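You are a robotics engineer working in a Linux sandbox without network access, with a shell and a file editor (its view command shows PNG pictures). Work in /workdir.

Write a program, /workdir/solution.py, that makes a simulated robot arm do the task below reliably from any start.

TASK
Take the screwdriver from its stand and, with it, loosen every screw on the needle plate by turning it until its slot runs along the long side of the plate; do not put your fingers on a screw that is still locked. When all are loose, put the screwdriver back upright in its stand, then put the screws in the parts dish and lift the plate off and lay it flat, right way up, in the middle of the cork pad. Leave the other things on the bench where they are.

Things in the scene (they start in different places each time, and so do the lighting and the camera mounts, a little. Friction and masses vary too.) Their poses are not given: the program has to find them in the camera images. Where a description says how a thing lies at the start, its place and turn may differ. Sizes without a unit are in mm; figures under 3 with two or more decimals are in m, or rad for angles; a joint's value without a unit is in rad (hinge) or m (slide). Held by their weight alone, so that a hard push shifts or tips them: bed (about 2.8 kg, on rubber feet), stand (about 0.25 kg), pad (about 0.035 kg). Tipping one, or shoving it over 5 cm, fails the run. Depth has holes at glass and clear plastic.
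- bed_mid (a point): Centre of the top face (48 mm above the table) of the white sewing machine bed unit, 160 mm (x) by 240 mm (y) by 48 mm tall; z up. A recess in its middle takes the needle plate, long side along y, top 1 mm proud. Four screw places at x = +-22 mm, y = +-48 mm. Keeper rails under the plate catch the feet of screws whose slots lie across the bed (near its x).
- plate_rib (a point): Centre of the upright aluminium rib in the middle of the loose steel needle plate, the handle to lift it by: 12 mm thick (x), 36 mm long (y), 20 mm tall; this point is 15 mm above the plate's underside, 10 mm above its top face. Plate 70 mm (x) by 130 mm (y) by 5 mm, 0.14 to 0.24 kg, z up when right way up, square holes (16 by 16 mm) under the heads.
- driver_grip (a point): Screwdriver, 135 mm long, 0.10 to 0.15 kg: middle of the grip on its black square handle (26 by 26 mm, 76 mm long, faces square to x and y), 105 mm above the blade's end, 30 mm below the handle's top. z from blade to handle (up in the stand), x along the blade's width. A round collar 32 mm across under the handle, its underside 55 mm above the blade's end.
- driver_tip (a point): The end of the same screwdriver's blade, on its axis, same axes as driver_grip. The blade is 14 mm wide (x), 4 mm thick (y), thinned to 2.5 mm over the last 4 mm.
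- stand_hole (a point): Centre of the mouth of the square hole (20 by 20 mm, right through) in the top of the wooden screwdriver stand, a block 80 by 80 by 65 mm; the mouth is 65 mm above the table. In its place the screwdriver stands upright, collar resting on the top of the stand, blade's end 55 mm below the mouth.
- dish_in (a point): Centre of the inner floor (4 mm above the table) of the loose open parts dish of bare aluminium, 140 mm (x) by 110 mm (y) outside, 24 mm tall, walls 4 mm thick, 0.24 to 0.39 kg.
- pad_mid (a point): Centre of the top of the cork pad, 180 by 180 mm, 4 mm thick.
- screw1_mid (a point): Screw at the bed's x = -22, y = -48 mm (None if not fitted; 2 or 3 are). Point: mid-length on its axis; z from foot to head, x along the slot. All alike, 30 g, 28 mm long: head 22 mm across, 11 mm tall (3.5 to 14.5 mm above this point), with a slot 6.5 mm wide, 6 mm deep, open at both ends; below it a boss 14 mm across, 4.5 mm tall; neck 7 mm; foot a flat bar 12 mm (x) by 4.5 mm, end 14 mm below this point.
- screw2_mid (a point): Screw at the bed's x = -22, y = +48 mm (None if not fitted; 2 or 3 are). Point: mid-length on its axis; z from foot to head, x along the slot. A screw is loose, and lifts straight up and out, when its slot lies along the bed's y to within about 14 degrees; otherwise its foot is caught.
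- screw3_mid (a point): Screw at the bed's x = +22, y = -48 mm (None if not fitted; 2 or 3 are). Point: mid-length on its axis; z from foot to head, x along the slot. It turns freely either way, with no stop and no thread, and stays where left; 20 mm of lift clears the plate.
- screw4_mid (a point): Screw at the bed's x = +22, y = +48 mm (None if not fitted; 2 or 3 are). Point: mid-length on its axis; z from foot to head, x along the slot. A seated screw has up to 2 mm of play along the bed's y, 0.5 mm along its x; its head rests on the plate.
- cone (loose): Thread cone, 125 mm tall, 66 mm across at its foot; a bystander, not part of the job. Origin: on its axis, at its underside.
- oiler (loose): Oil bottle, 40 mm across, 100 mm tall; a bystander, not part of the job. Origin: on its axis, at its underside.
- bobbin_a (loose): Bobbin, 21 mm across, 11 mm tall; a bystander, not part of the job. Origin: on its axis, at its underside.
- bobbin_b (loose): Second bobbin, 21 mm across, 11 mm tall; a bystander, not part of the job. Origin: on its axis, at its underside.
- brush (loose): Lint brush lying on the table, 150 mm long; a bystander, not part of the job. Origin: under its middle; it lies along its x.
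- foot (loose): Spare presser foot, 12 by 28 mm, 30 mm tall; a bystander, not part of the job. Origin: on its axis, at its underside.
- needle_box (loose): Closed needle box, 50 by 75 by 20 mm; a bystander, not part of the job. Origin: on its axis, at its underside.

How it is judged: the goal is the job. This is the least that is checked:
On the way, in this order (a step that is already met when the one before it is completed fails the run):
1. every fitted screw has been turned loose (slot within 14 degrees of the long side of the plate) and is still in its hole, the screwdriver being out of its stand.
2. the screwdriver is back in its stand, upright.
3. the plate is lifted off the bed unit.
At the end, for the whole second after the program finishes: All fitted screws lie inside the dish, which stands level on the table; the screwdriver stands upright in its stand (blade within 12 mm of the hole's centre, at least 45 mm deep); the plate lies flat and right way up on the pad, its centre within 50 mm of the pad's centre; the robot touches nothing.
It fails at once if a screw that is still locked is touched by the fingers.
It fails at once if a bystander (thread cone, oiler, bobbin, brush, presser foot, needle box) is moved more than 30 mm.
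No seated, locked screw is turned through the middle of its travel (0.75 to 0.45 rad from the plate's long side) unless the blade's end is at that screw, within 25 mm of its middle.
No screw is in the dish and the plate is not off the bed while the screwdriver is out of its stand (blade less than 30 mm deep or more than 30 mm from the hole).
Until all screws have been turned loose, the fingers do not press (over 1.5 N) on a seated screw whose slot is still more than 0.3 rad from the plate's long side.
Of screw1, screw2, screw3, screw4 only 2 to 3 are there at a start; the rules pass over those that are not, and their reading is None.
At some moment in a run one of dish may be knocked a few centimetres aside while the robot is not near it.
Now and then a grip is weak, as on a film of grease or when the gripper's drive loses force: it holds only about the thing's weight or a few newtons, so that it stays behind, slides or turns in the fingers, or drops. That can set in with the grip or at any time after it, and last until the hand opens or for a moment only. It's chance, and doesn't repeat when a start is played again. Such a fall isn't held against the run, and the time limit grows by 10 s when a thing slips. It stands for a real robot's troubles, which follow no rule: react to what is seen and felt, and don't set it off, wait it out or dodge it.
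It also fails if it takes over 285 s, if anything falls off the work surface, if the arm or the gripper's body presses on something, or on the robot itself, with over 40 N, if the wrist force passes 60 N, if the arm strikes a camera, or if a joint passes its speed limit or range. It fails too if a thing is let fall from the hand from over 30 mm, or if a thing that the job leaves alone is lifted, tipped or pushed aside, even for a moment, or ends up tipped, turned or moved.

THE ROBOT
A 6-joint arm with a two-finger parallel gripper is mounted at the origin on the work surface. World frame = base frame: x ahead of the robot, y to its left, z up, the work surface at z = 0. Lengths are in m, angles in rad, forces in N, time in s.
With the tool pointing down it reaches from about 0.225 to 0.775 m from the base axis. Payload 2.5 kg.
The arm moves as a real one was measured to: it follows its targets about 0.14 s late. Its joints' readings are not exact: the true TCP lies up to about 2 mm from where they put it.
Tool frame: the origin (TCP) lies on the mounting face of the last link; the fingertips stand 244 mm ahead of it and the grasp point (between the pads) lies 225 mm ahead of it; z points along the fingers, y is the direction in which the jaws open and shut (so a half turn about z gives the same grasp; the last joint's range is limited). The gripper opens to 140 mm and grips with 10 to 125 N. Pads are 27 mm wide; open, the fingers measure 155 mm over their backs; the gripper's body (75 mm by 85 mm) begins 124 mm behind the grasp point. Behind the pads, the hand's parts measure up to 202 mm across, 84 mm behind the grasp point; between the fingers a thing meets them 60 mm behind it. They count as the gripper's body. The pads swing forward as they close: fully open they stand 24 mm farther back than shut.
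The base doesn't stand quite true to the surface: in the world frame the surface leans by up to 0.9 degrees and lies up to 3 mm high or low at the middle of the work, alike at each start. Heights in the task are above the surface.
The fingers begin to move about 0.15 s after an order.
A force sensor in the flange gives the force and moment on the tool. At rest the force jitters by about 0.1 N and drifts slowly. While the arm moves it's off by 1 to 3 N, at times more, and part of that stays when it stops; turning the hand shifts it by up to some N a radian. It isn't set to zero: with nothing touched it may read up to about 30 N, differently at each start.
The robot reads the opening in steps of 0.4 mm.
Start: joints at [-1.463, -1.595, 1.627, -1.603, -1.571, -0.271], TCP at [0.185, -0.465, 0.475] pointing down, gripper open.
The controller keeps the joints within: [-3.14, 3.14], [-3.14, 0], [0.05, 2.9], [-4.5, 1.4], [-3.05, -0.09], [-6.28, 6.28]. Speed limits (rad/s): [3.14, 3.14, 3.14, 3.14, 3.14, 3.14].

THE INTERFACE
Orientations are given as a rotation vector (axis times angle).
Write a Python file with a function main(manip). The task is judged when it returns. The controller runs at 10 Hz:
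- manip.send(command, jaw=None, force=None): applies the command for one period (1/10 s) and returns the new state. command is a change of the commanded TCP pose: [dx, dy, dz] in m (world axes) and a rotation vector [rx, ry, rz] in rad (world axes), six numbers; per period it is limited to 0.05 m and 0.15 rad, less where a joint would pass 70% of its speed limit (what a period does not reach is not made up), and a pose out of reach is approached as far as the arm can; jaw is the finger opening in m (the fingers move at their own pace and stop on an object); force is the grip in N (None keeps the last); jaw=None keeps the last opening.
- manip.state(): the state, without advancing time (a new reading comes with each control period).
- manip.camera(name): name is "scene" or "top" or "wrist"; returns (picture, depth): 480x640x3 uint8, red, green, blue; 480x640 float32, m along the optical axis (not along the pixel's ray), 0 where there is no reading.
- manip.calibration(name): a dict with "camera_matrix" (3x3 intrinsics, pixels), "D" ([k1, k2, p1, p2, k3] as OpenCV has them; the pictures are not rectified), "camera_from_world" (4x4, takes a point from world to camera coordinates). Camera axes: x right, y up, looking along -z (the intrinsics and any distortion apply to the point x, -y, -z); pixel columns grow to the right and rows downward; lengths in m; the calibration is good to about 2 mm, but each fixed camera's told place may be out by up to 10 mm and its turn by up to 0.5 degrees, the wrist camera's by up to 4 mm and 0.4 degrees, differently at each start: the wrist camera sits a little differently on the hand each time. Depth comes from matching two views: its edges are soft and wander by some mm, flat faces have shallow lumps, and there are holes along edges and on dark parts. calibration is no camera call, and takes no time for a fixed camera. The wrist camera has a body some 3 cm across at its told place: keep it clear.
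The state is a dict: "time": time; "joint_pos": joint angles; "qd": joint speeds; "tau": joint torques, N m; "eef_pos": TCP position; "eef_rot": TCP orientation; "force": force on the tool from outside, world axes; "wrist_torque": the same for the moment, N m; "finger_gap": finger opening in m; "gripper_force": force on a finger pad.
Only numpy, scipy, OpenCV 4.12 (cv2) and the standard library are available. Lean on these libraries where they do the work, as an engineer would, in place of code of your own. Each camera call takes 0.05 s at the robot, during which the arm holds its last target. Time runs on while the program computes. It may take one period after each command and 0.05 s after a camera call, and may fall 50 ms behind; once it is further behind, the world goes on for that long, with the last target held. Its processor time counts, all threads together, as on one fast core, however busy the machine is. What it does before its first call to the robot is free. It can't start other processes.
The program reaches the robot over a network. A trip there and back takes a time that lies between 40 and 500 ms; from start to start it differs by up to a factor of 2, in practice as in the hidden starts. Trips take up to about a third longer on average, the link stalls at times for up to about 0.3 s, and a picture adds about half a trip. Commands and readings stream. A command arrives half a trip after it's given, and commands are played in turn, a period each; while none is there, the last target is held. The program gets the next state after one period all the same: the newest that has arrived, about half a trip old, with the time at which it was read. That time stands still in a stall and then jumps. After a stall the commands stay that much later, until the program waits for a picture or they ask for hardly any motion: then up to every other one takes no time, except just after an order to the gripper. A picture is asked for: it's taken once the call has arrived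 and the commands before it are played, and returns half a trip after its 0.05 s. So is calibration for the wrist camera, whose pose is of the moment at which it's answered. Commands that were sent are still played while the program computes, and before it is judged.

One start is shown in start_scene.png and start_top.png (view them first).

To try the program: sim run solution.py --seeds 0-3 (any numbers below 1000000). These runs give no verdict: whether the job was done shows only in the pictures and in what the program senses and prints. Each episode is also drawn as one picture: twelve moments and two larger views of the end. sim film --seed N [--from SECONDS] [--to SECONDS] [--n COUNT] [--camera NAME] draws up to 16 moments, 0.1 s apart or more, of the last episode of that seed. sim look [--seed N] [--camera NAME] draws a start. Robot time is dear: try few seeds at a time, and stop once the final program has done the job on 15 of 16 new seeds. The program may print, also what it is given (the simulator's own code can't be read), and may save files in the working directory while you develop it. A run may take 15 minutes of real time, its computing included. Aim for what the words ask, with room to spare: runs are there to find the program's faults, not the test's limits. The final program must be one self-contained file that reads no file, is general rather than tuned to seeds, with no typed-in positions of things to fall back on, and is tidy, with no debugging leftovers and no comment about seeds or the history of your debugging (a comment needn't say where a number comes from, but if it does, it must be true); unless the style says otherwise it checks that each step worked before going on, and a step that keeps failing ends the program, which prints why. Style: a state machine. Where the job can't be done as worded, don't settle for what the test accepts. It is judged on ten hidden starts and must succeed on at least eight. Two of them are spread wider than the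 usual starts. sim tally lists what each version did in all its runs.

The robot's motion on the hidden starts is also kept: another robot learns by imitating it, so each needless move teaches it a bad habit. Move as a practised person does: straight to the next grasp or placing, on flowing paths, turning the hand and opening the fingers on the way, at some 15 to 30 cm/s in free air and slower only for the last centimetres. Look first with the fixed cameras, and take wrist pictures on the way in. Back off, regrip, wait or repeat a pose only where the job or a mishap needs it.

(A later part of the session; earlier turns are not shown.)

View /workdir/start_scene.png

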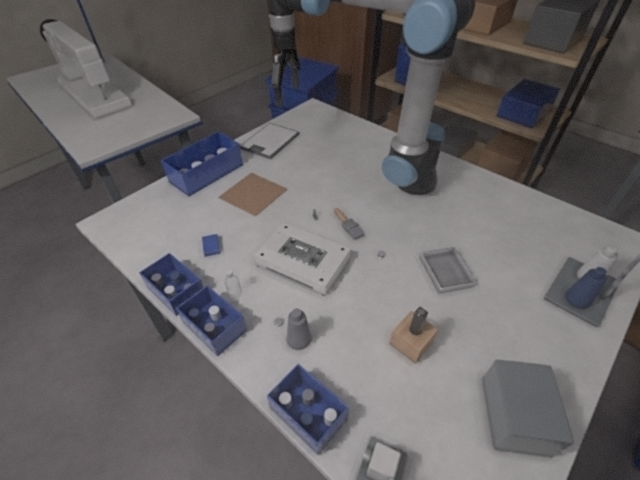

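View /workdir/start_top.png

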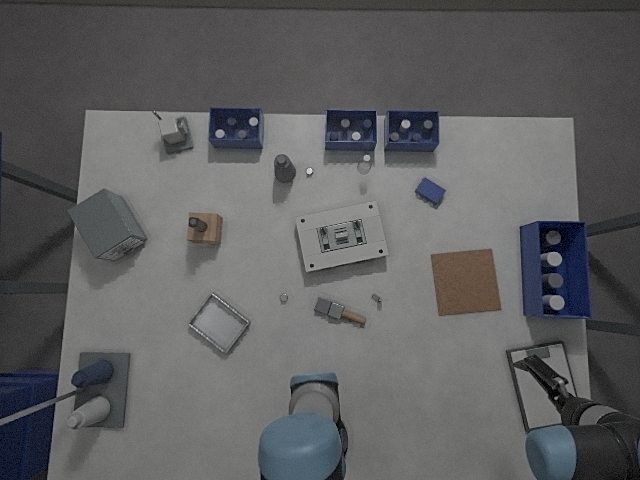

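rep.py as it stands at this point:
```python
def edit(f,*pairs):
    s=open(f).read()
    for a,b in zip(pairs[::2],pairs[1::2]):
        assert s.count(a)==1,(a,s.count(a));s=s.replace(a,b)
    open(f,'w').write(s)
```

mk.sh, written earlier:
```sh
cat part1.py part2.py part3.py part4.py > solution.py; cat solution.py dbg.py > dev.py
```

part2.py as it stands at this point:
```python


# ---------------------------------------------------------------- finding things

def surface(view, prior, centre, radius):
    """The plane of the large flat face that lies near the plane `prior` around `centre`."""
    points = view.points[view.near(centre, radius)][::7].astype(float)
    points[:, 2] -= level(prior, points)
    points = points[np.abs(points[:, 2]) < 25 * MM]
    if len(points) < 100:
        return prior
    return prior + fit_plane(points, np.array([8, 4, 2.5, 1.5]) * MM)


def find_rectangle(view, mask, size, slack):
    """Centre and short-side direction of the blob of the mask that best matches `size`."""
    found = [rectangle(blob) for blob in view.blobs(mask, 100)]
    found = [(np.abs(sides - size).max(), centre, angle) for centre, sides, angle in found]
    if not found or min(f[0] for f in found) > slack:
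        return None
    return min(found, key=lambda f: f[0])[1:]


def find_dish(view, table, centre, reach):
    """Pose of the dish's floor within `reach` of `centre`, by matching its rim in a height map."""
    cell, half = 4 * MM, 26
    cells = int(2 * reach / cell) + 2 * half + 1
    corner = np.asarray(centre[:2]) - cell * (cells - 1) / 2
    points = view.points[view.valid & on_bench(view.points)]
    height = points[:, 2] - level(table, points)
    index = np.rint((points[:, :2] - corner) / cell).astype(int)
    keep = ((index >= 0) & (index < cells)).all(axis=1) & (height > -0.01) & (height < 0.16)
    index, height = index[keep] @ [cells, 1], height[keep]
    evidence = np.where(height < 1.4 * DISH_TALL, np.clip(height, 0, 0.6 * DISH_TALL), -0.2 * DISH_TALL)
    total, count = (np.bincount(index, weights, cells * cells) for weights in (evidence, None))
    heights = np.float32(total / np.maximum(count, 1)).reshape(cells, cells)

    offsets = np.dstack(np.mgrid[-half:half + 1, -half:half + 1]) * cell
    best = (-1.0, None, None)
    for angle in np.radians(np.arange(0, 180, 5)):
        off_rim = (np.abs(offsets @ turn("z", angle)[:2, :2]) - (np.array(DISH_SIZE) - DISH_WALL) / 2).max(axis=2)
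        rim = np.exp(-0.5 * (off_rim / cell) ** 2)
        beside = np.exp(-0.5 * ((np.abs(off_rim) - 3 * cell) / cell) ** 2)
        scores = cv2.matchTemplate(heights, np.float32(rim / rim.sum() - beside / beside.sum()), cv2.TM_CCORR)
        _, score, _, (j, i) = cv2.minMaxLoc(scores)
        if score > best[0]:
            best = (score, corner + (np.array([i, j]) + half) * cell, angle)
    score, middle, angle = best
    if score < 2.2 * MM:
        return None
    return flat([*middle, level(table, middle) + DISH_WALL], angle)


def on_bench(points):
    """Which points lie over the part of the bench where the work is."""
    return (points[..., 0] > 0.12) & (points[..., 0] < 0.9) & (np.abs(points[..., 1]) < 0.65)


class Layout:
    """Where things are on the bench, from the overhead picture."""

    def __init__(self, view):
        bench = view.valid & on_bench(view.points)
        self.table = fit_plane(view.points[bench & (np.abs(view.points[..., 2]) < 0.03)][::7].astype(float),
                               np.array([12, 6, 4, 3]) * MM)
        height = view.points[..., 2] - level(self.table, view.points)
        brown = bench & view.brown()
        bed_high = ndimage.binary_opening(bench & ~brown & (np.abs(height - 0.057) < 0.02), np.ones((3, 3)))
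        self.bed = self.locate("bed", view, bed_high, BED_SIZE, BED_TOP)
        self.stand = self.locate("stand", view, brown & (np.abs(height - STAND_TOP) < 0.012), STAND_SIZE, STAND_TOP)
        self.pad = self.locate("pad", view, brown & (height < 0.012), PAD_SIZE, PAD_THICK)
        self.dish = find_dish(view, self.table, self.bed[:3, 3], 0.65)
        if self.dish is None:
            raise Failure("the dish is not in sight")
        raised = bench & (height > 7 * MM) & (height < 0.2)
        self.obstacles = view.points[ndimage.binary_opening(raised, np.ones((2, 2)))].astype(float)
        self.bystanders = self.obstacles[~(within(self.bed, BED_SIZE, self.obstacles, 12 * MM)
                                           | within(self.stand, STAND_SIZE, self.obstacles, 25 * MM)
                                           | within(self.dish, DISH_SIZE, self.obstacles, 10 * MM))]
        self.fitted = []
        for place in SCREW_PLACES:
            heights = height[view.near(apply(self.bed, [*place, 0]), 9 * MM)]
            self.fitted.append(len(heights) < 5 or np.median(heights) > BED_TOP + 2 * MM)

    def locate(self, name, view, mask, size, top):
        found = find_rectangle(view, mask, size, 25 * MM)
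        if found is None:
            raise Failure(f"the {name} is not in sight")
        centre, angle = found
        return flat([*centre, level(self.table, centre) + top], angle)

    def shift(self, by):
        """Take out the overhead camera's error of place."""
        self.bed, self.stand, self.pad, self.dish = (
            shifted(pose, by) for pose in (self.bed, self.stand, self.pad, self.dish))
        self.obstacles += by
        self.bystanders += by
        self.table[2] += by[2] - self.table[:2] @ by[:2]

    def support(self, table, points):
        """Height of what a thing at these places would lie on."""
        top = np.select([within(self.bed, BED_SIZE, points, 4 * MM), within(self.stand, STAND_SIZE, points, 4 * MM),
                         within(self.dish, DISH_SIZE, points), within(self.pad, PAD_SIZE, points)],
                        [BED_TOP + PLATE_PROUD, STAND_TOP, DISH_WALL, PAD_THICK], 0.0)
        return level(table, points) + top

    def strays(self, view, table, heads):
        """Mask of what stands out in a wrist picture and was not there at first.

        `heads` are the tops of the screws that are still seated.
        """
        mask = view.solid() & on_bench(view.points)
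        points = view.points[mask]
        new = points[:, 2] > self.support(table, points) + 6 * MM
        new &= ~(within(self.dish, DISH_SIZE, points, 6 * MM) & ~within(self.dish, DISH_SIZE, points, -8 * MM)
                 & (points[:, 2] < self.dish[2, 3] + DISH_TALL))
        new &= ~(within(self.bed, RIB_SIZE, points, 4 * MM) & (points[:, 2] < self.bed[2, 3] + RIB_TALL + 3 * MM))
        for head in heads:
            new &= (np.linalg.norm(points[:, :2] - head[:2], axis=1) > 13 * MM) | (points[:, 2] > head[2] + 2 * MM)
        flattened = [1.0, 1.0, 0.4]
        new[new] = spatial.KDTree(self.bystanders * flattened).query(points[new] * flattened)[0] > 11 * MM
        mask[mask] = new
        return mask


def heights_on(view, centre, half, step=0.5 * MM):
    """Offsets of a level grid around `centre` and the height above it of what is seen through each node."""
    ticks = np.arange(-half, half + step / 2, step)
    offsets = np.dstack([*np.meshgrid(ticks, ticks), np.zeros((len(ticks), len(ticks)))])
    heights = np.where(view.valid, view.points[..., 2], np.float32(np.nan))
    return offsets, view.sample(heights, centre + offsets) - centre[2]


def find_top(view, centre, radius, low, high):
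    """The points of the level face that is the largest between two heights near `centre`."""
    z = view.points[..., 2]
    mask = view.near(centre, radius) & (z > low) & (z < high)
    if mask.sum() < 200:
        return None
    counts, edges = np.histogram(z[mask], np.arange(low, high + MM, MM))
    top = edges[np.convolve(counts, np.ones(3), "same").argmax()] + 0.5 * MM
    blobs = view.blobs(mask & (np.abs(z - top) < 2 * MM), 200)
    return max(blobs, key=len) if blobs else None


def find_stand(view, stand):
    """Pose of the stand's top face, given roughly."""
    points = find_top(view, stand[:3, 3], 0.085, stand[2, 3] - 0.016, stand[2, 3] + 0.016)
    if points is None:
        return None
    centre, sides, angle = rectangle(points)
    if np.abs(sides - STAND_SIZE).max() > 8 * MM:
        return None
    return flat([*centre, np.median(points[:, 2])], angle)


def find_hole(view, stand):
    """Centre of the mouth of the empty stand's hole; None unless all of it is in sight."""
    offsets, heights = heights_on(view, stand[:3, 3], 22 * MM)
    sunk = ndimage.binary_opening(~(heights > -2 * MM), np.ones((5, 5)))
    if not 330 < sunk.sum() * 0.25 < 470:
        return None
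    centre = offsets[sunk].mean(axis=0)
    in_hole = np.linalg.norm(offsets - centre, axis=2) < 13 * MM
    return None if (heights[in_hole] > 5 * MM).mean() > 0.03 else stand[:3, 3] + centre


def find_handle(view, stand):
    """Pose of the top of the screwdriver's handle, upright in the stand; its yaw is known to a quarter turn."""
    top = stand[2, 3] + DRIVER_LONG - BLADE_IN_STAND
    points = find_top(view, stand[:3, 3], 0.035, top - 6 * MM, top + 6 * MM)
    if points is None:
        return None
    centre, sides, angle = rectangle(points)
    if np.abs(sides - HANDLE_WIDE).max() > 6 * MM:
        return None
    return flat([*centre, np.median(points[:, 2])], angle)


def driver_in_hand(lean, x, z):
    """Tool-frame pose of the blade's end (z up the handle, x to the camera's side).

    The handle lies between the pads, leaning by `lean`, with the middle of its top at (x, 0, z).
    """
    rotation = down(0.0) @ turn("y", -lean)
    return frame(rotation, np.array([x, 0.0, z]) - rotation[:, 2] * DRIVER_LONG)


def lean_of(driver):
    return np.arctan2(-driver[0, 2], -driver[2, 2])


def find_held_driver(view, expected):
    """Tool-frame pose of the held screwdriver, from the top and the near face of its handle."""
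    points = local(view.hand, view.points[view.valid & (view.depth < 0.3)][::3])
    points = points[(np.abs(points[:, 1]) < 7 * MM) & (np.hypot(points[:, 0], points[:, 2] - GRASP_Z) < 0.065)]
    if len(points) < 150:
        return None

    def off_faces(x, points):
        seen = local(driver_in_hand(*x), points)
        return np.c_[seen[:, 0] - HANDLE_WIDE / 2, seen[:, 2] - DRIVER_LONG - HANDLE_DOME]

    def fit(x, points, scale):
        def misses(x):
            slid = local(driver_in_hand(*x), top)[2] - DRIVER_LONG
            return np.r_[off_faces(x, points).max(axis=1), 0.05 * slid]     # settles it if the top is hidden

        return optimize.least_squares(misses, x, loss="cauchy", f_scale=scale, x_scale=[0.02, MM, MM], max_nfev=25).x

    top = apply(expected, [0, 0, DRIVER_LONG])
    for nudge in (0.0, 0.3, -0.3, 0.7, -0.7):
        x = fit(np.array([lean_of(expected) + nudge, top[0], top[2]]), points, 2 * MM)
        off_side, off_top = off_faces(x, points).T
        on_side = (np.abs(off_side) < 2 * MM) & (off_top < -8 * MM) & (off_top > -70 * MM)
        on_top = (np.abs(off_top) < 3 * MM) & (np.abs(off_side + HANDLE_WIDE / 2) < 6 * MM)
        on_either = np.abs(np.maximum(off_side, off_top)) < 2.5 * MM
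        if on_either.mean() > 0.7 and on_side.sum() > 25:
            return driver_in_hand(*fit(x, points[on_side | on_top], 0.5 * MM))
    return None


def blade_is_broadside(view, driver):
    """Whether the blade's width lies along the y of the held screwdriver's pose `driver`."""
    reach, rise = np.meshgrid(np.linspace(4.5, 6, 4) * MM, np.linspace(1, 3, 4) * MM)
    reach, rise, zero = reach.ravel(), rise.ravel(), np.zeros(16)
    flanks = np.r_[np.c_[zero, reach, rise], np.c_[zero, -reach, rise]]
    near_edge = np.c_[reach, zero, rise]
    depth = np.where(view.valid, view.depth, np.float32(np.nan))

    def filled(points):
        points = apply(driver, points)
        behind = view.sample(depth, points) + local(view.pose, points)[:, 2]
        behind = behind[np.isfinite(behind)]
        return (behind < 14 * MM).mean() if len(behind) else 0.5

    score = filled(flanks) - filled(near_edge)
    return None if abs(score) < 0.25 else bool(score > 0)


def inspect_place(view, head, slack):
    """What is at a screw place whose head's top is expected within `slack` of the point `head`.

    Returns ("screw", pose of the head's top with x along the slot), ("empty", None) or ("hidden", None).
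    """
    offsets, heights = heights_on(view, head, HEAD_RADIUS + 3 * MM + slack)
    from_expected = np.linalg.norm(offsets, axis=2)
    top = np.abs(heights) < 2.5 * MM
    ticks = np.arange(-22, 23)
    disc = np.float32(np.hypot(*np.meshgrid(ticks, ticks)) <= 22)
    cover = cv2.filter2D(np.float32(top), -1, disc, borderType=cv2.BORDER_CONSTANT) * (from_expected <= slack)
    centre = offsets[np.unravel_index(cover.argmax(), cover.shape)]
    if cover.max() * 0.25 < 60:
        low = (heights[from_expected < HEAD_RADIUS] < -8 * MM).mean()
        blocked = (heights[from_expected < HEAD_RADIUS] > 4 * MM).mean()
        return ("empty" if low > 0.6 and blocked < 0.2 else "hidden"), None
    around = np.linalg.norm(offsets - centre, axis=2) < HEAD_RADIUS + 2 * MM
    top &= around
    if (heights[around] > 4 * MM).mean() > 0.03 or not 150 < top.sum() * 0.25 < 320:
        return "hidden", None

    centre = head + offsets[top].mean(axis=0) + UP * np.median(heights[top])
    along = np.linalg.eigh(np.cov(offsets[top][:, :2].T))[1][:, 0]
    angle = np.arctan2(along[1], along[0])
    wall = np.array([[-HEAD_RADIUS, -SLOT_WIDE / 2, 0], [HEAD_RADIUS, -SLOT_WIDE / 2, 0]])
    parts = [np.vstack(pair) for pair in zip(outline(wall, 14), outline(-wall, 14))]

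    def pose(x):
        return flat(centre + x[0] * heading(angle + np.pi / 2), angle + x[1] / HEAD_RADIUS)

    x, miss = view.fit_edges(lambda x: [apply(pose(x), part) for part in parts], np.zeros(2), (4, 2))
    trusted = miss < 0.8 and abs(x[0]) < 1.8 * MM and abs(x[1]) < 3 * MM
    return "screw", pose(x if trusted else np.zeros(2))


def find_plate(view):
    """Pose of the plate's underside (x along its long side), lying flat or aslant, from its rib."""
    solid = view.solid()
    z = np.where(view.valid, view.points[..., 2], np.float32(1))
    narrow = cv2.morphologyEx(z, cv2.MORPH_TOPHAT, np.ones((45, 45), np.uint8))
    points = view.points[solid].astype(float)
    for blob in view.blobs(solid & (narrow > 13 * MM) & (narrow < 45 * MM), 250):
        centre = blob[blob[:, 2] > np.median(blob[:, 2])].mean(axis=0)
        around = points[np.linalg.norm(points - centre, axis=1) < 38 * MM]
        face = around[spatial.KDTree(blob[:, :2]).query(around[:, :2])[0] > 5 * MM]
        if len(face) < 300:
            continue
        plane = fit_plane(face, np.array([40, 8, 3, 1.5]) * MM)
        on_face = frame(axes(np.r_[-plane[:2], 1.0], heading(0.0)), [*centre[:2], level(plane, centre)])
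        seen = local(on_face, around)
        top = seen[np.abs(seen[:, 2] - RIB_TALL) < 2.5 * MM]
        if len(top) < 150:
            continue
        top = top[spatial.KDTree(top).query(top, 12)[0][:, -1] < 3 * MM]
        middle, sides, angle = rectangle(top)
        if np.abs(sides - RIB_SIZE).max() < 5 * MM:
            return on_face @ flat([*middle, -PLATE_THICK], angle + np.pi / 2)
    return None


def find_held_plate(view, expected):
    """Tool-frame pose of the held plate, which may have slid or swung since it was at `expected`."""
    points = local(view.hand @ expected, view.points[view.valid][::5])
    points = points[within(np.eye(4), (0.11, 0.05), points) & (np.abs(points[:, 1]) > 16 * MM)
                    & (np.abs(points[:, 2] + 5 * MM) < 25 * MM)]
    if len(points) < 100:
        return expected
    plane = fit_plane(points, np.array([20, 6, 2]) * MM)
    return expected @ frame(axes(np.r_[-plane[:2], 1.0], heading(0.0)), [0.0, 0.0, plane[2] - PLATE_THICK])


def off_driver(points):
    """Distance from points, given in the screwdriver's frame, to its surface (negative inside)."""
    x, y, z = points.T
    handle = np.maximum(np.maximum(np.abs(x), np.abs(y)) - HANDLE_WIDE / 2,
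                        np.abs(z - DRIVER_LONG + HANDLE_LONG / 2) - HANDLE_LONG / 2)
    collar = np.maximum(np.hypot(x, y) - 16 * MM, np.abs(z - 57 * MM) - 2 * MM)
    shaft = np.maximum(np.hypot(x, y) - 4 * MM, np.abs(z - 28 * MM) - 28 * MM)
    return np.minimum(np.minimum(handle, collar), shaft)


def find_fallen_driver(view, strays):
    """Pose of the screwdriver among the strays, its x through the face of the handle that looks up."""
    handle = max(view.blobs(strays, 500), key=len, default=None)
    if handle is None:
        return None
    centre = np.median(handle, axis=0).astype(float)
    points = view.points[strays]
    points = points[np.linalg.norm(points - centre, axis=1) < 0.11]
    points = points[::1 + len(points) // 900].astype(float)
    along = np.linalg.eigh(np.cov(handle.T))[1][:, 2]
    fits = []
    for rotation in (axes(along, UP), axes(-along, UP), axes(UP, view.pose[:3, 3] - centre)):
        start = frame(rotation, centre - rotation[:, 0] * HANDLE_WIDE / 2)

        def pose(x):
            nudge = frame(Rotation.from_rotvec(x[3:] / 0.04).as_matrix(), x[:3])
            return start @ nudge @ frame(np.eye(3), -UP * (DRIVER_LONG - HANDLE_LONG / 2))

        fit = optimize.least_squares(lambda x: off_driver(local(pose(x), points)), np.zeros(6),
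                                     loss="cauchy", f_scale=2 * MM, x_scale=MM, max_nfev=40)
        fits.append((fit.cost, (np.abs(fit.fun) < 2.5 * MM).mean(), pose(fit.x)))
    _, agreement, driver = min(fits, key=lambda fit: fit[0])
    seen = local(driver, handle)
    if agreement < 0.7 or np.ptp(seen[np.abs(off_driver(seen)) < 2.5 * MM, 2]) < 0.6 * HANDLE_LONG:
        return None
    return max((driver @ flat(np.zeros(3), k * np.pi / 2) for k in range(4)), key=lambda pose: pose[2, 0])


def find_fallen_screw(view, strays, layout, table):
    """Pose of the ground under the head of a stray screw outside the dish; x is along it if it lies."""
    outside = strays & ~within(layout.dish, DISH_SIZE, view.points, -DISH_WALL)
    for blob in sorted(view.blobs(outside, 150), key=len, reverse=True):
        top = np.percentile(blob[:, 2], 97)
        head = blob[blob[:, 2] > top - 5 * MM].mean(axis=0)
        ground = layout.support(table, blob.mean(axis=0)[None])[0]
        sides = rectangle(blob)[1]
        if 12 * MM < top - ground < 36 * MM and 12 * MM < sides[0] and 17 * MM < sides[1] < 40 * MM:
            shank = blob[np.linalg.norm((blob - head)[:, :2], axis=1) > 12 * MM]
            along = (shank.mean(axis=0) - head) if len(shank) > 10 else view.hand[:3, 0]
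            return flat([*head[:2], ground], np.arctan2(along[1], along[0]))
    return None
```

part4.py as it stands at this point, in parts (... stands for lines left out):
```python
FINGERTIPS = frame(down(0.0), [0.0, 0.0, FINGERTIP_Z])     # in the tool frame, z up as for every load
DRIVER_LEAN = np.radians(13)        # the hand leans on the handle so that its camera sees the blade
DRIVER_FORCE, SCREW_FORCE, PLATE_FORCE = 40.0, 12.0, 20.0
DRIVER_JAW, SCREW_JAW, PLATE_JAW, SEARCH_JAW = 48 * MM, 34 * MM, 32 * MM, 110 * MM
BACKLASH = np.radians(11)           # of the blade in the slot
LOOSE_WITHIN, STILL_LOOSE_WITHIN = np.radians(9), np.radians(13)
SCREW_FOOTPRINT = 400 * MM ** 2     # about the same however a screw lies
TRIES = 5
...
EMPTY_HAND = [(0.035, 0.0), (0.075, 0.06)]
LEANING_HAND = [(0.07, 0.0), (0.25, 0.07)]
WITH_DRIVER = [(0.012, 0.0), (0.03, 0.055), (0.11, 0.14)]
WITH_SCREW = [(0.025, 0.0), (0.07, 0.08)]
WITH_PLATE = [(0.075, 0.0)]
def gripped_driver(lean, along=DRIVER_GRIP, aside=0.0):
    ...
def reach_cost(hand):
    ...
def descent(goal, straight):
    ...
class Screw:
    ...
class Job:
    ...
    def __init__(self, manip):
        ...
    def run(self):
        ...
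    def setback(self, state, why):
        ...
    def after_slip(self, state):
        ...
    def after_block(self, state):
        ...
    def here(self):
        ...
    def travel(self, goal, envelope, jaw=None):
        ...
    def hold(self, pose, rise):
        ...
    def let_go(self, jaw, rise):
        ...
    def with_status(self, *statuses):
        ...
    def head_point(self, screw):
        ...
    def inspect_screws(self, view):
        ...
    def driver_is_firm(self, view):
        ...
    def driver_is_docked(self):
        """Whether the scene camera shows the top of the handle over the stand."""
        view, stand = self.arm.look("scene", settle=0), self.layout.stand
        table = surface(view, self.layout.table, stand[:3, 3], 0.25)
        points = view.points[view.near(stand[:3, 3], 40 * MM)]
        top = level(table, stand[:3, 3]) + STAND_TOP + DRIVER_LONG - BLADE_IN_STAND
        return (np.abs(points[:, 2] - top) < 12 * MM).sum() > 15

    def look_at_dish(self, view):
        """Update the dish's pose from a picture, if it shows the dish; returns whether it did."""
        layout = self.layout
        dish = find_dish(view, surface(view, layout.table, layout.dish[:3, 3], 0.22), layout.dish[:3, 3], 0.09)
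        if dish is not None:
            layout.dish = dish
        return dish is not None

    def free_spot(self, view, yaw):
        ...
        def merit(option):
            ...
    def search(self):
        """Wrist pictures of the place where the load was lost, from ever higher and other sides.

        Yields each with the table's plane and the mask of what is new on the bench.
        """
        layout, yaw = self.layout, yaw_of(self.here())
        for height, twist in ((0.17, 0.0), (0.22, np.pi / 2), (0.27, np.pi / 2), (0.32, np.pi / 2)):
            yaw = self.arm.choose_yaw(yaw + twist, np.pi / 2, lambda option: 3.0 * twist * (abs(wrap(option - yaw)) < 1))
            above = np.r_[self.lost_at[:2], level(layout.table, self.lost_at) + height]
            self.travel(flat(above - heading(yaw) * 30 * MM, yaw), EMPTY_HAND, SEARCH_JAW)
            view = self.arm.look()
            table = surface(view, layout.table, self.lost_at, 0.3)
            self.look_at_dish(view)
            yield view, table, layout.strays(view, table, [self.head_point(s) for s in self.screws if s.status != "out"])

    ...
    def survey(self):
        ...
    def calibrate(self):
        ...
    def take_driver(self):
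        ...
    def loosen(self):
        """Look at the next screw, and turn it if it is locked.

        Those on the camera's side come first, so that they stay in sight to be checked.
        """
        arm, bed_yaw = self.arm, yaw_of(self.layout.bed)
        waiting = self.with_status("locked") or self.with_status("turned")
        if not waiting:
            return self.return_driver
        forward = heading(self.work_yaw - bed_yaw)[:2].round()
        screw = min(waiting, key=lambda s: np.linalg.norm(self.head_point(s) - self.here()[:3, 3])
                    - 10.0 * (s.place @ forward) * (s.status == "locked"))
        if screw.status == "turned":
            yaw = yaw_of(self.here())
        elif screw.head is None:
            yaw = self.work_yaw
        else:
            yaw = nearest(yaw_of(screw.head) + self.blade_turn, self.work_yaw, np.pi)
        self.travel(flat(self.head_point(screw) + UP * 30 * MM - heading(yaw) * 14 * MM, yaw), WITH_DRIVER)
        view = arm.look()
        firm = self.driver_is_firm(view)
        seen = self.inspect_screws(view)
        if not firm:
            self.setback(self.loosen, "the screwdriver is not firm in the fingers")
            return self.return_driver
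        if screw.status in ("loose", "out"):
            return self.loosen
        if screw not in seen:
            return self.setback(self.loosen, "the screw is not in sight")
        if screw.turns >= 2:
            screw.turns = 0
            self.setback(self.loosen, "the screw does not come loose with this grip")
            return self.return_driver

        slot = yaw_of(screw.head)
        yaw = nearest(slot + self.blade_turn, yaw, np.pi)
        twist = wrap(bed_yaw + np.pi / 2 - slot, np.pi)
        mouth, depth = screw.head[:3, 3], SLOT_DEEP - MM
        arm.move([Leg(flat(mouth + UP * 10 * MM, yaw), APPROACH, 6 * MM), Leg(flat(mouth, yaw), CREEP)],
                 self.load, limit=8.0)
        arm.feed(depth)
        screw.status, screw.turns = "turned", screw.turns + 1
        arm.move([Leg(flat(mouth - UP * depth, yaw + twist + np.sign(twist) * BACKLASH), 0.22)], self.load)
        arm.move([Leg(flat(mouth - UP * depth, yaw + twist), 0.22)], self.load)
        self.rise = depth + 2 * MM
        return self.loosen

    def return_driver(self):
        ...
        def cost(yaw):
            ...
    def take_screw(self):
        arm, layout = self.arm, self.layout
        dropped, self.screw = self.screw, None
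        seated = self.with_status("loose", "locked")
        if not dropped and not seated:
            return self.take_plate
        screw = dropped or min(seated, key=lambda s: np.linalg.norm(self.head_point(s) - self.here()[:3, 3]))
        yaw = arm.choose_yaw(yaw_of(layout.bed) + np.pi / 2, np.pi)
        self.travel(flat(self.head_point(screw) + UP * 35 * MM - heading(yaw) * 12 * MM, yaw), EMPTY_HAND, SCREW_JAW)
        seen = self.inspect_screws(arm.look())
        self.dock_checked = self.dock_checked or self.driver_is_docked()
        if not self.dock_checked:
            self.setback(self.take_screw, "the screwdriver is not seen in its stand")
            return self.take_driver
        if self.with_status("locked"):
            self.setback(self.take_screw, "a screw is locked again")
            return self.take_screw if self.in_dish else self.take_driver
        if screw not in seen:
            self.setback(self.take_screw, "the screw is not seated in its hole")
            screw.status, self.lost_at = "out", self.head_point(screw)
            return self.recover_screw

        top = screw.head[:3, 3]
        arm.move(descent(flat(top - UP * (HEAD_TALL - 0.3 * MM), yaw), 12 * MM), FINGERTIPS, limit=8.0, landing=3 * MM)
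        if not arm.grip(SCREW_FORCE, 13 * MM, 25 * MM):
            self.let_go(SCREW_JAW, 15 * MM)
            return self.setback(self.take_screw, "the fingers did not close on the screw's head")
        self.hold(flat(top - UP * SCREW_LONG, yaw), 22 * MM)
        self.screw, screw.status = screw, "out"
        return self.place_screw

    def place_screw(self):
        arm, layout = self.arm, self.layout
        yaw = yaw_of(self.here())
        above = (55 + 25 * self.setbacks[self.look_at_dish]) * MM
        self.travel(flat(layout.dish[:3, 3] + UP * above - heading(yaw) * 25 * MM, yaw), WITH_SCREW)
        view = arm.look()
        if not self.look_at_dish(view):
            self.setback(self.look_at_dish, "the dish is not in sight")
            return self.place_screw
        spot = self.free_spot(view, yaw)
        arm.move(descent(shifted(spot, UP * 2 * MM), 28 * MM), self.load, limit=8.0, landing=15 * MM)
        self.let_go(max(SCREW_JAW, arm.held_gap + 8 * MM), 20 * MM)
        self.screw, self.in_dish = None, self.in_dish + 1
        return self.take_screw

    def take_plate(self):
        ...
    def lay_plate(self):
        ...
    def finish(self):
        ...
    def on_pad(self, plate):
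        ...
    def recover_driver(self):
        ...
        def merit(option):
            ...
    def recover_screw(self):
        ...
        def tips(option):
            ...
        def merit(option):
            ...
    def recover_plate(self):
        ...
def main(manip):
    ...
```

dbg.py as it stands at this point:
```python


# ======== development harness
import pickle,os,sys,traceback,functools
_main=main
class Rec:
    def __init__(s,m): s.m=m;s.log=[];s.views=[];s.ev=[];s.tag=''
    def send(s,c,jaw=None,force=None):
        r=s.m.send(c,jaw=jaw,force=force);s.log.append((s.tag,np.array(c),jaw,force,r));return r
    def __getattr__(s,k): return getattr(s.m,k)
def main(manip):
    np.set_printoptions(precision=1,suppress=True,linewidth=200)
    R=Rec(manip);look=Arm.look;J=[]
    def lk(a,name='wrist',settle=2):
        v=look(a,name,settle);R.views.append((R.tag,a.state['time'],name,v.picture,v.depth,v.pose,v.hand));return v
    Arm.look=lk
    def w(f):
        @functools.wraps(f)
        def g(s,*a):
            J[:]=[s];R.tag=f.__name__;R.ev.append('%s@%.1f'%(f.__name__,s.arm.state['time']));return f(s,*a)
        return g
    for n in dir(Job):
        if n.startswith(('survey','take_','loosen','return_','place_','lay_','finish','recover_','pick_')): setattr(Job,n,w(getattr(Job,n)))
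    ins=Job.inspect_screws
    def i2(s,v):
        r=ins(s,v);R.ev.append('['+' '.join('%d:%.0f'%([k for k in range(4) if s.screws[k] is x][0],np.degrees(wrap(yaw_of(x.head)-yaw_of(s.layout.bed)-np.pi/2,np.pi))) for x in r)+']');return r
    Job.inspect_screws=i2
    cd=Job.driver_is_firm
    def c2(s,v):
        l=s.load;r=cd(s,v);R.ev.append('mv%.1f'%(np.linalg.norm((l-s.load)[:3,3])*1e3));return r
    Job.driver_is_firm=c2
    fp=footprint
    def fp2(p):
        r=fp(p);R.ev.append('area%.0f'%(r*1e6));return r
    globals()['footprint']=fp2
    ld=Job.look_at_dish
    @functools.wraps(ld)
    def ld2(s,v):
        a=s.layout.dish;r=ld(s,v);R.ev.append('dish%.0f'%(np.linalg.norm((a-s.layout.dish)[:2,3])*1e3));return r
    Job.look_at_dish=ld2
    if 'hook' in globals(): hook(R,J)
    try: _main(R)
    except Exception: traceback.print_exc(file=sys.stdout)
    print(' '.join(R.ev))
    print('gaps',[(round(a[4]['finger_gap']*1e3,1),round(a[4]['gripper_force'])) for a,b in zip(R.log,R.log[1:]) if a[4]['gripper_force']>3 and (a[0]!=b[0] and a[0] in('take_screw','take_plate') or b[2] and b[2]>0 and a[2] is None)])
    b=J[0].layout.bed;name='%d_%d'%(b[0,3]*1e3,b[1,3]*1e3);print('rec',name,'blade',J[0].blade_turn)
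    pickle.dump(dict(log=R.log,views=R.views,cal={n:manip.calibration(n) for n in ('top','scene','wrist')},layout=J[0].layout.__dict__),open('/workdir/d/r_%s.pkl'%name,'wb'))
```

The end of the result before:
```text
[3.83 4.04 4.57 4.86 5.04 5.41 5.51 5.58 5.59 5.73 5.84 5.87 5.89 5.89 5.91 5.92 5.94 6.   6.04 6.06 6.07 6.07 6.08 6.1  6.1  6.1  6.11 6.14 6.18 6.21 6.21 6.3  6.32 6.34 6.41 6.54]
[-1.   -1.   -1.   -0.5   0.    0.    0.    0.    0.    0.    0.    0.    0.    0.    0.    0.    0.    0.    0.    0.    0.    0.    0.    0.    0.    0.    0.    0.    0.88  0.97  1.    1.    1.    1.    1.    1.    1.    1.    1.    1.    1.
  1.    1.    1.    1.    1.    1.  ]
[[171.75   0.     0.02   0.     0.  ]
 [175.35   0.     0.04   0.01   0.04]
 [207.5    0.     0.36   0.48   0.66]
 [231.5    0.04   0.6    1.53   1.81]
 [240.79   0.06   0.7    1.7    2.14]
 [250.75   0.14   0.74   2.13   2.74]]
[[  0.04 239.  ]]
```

```bash
cd /workdir; rm d/g* d/w_* d/v_*; python3 - <<'E'
from rep import edit
edit('part2.py','def find_dish(view, table, centre, reach):\n    """Pose of the dish\'s floor within `reach` of `centre`, by matching its rim in a height map."""','def find_dish(view, table, centre, reach, least_match=2.5 * MM):\n    """Pose of the dish\'s floor within `reach` of `centre`, by matching its rim in a height map.\n\n    The match is how far the rim stands out, about 6 mm when all of it is in sight.\n    """',
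'score < 2.2 * MM','score < least_match','miss < 0.8 and abs(x[0]) < 1.8 * MM and abs(x[1]) < 3 * MM','miss < 1.0 and abs(x[0]) < 2.7 * MM and abs(x[1]) < 4 * MM','not 150 < top','not 130 < top')
edit('part4.py','def look_at_dish(self, view):','def look_at_dish(self, view, least_match):',
'''        dish = find_dish(view, surface(view, layout.table, layout.dish[:3, 3], 0.22), layout.dish[:3, 3], 0.09)
''','''        centre = layout.dish[:3, 3]
        dish = find_dish(view, surface(view, layout.table, centre, 0.22), centre, 0.09, least_match)
''','            self.look_at_dish(view)\n','            self.look_at_dish(view, 4.5 * MM)\n','if not self.look_at_dish(view):','if not self.look_at_dish(view, 2.8 * MM):',
'''        self.travel(flat(self.head_point(screw) + UP * 30 * MM - heading(yaw) * 14 * MM, yaw), WITH_DRIVER)
''','''        back = (14 + 6 * self.setbacks[self.loosen]) * MM
        self.travel(flat(self.head_point(screw) + UP * 30 * MM - heading(yaw) * back, yaw), WITH_DRIVER)
''',
'''        self.travel(flat(self.head_point(screw) + UP * 35 * MM - heading(yaw) * 12 * MM, yaw), EMPTY_HAND, SCREW_JAW)
''','''        back = (12 + 6 * self.setbacks[self.take_screw]) * MM
        self.travel(flat(self.head_point(screw) + UP * 35 * MM - heading(yaw) * back, yaw), EMPTY_HAND, SCREW_JAW)
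''')
edit('part2.py','reach, least_match=2.5 * MM)','reach, least_match)','self.bed[:3, 3], 0.65)','self.bed[:3, 3], 0.65, 4 * MM)')
edit('dbg.py','def ld2(s,v):','def ld2(s,v,m):','ld(s,v)','ld(s,v,m)')
E
cat > ends.py <<'E'
import cv2,sys,glob,os,numpy as np
r=[]
for s in sys.argv[1:]:
    f=max(glob.glob('pics/film_*_%s.png'%s),key=os.path.getmtime);I=cv2.imread(f)[675:]
    J=np.hstack([cv2.resize(I[110:370,690:1130],None,fx=1.5,fy=1.5,interpolation=cv2.INTER_CUBIC),cv2.resize(I[:390,150:450],(300,390))]);cv2.putText(J,s,(5,30),0,1,(0,0,255),2);r.append(J)
if len(r)%2:r.append(r[0]*0)
cv2.imwrite('m.png',np.vstack([np.hstack(r[i:i+2]) for i in range(0,len(r),2)]))
E
sh mk.sh; sim run dev.py --seeds 200-207 | grep -v drawn; python3 ends.py 200 201 202 203 204 205 206 207
```

View /workdir/m.png

```text
seed 200: ran (54.7 s, 0.6 s of it while the program computed)
  peaks (forces smoothed over 0.04 s; joint_speed as a share of its limit): {'wrist_N': 4.41, 'joint_speed': 0.42}
  printed:
    done
    survey@0.0 take_driver@0.7 mv1.7 loosen@7.9 mv0.2 [2:-74] loosen@14.3 mv0.0 [1:67 2:-2] loosen@20.6 mv0.1 [1:4 2:-1] loosen@21.7 return_driver@21.7 mv0.5 take_screw@25.6 [1:0 2:0] place_screw@30.2 dish3 take_screw@34.6 [2:0] place_screw@39.1 dish3 take_screw@44.1 take_plate@44.1 [] lay_plate@48.4 finish@51.9
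    gaps [(25.1, 39), (20.1, 13), (20.1, 13), (20.1, 13), (20.1, 13), (10.8, 22), (10.8, 21)]
    rec 487_-91 blade 1.5707963267948966
seed 201: ran (60.58 s, 0.72 s of it while the program computed)
  peaks (forces smoothed over 0.04 s; joint_speed as a share of its limit): {'wrist_N': 4.17, 'joint_speed': 0.47}
  printed:
    done
    survey@0.0 take_driver@0.5 mv0.5 loosen@7.3 mv0.4 [0:-86 2:86] loosen@12.8 mv0.4 [0:-2 2:86] loosen@18.7 mv0.2 [0:-2 1:75 2:1] loosen@24.8 mv0.5 [0:-1 1:0 2:2] loosen@25.7 return_driver@25.7 mv0.3 take_screw@28.9 [0:-2 1:0 2:2] place_screw@32.8 dish3 take_screw@36.2 [0:-2 2:1] place_screw@39.3 dish58 take_screw@43.1 [0:-2] place_screw@46.6 dish6 take_screw@50.3 take_plate@50.3 [] lay_plate@54.0 finish@57.9
    gaps [(25.1, 39), (20.1, 13), (20.1, 13), (20.1, 13), (20.1, 13), (20.1, 13), (20.1, 13), (10.8, 21), (10.4, 25)]
    rec 464_91 blade 1.5707963267948966
seed 202: ran (60.59 s, 0.75 s of it while the program computed)
  peaks (forces smoothed over 0.04 s; joint_speed as a share of its limit): {'wrist_N': 3.88, 'joint_speed': 0.45}
  printed:
    done
    survey@0.0 take_driver@0.5 mv0.8 loosen@7.3 mv0.1 [0:-74 3:81] loosen@13.4 mv0.4 [0:-3 1:90 3:-90] loosen@19.5 mv0.4 [0:-3 1:1 3:-90] loosen@25.5 mv0.2 [0:-4 3:-3] loosen@26.4 return_driver@26.4 mv0.3 take_screw@30.0 [0:-3 1:1 3:-1] place_screw@34.2 dish46 take_screw@37.5 [0:-3 3:0] place_screw@40.5 dish3 take_screw@44.0 [0:-4] place_screw@47.1 dish3 take_screw@50.8 take_plate@50.8 [] lay_plate@54.4 finish@57.9
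    gaps [(25.1, 40), (20.1, 13), (20.1, 13), (20.1, 13), (20.1, 13), (20.1, 13), (20.1, 13), (10.8, 22), (10.8, 21)]
    rec 578_-17 blade 1.5707963267948966
seed 203: ran (68.15 s, 0.86 s of it while the program computed)
  peaks (forces smoothed over 0.04 s; joint_speed as a share of its limit): {'wrist_N': 3.88, 'joint_speed': 0.46}
  printed:
    34.5 s, place_screw: the load slipped out of the fingers
    done
    survey@0.0 take_driver@0.6 mv0.8 loosen@7.1 mv0.0 [0:67 2:-80 3:-76] loosen@13.0 mv0.2 [0:3 2:-77] loosen@19.2 mv0.2 [0:2 2:2 3:-76] loosen@25.3 mv0.1 [0:-0 2:-2 3:-0] loosen@26.4 return_driver@26.4 mv0.2 take_screw@29.7 [0:0 2:4 3:-2] place_screw@34.0 take_screw@34.5 [0:2 2:2 3:-0] place_screw@36.5 dish54 take_screw@40.4 [0:0 2:2] place_screw@44.4 dish3 take_screw@49.0 [0:1] place_screw@53.3 dish3 take_screw@57.9 take_plate@57.9 [] lay_plate@61.8 finish@65.3
    gaps [(25.1, 39), (20.1, 13), (20.1, 13), (20.1, 13), (20.1, 13), (20.1, 13), (20.1, 13), (20.1, 13), (10.8, 22), (10.8, 22)]
    rec 542_-42 blade 1.5707963267948966
seed 204: ran (67.53 s, 0.67 s of it while the program computed)
  peaks (forces smoothed over 0.04 s; joint_speed as a share of its limit): {'wrist_N': 5.39, 'joint_speed': 0.46}
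  printed:
    8.5 s, loosen: the load slipped out of the fingers
    done
    survey@0.0 take_driver@0.5 mv1.4 loosen@8.0 take_driver@8.5 mv2.0 loosen@11.9 mv0.3 [0:65 2:71 3:-76] loosen@17.8 mv0.6 [0:2 2:72] loosen@23.4 mv0.9 [0:2 2:-1 3:-75] loosen@29.6 mv0.5 [0:3 2:-2 3:-3] loosen@30.5 return_driver@30.5 mv0.1 take_screw@33.7 [3:0] place_screw@37.9 dish3 take_screw@41.4 [0:1 2:-1] place_screw@45.0 dish3 take_screw@48.8 [2:0] place_screw@52.6 dish46 take_screw@57.1 take_plate@57.1 [] lay_plate@61.1 finish@64.8
    gaps [(25.1, 39), (20.1, 13), (20.1, 13), (20.1, 13), (20.1, 13), (20.1, 13), (20.1, 13), (10.8, 22), (10.8, 21)]
    rec 569_138 blade 1.5707963267948966
seed 205: ran (63.89 s, 0.69 s of it while the program computed)
  peaks (forces smoothed over 0.04 s; joint_speed as a share of its limit): {'wrist_N': 4.16, 'joint_speed': 0.45}
  printed:
    done
    survey@0.0 take_driver@0.5 mv0.5 loosen@7.8 mv0.1 [0:-85 2:-71 3:78] loosen@14.1 mv0.5 [0:-1 2:-71] loosen@19.6 mv0.1 [0:-2 2:-1 3:78] loosen@25.6 mv0.1 [0:-1 2:-0 3:4] loosen@26.6 return_driver@26.6 mv0.1 take_screw@30.6 [0:-0 2:-2 3:-1] place_screw@35.0 dish3 take_screw@38.5 [0:1 2:-1] place_screw@41.9 dish63 take_screw@45.9 [2:0] place_screw@49.4 dish6 take_screw@54.0 take_plate@54.0 [] lay_plate@57.8 finish@61.2
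    gaps [(25.1, 40), (20.1, 13), (20.1, 13), (20.1, 13), (20.1, 13), (20.1, 13), (20.1, 13), (10.8, 22), (10.8, 22)]
    rec 556_-27 blade 1.5707963267948966
seed 206: ran (68.48 s, 0.75 s of it while the program computed)
  peaks (forces smoothed over 0.04 s; joint_speed as a share of its limit): {'wrist_N': 3.3, 'joint_speed': 0.44}
  printed:
    done
    survey@0.0 take_driver@0.6 mv1.7 loosen@8.1 mv0.2 [0:-65 2:71] loosen@14.4 mv0.7 [0:-1 1:-85 2:68] loosen@20.4 mv0.4 [0:-0 1:-82 2:-0] loosen@26.6 mv0.3 [0:0 1:-0 2:1] loosen@27.7 return_driver@27.7 mv0.1 take_screw@31.3 [0:0 1:-0 2:-1] place_screw@35.8 dish3 take_screw@40.0 [0:-1 2:-1] place_screw@44.2 dish3 take_screw@48.8 [2:-0] place_screw@53.0 dish38 take_screw@57.8 take_plate@57.8 [] lay_plate@62.1 finish@65.8
    gaps [(25.1, 39), (20.1, 13), (20.1, 13), (20.1, 13), (20.1, 13), (20.1, 13), (20.1, 13), (10.8, 22), (10.8, 22)]
    rec 667_46 blade 1.5707963267948966
seed 207: ran (52.41 s, 0.58 s of it while the program computed)
  peaks (forces smoothed over 0.04 s; joint_speed as a share of its limit): {'wrist_N': 3.94, 'joint_speed': 0.4}
  printed:
    done
    survey@0.0 take_driver@0.5 mv1.6 loosen@6.8 mv0.1 [0:-85 2:-90] loosen@12.8 mv0.1 [0:-0 2:-87] loosen@18.7 mv0.1 [2:-0] loosen@19.6 return_driver@19.6 mv0.1 take_screw@23.6 [0:5 2:-1] place_screw@28.2 dish43 take_screw@32.9 [2:0] place_screw@37.3 dish3 take_screw@42.0 take_plate@42.0 [] lay_plate@46.5 finish@49.8
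    gaps [(25.1, 39), (20.1, 13), (20.1, 13), (20.1, 13), (20.1, 13), (10.8, 22), (10.8, 21)]
    rec 514_-83 blade 1.5707963267948966
8 run
```

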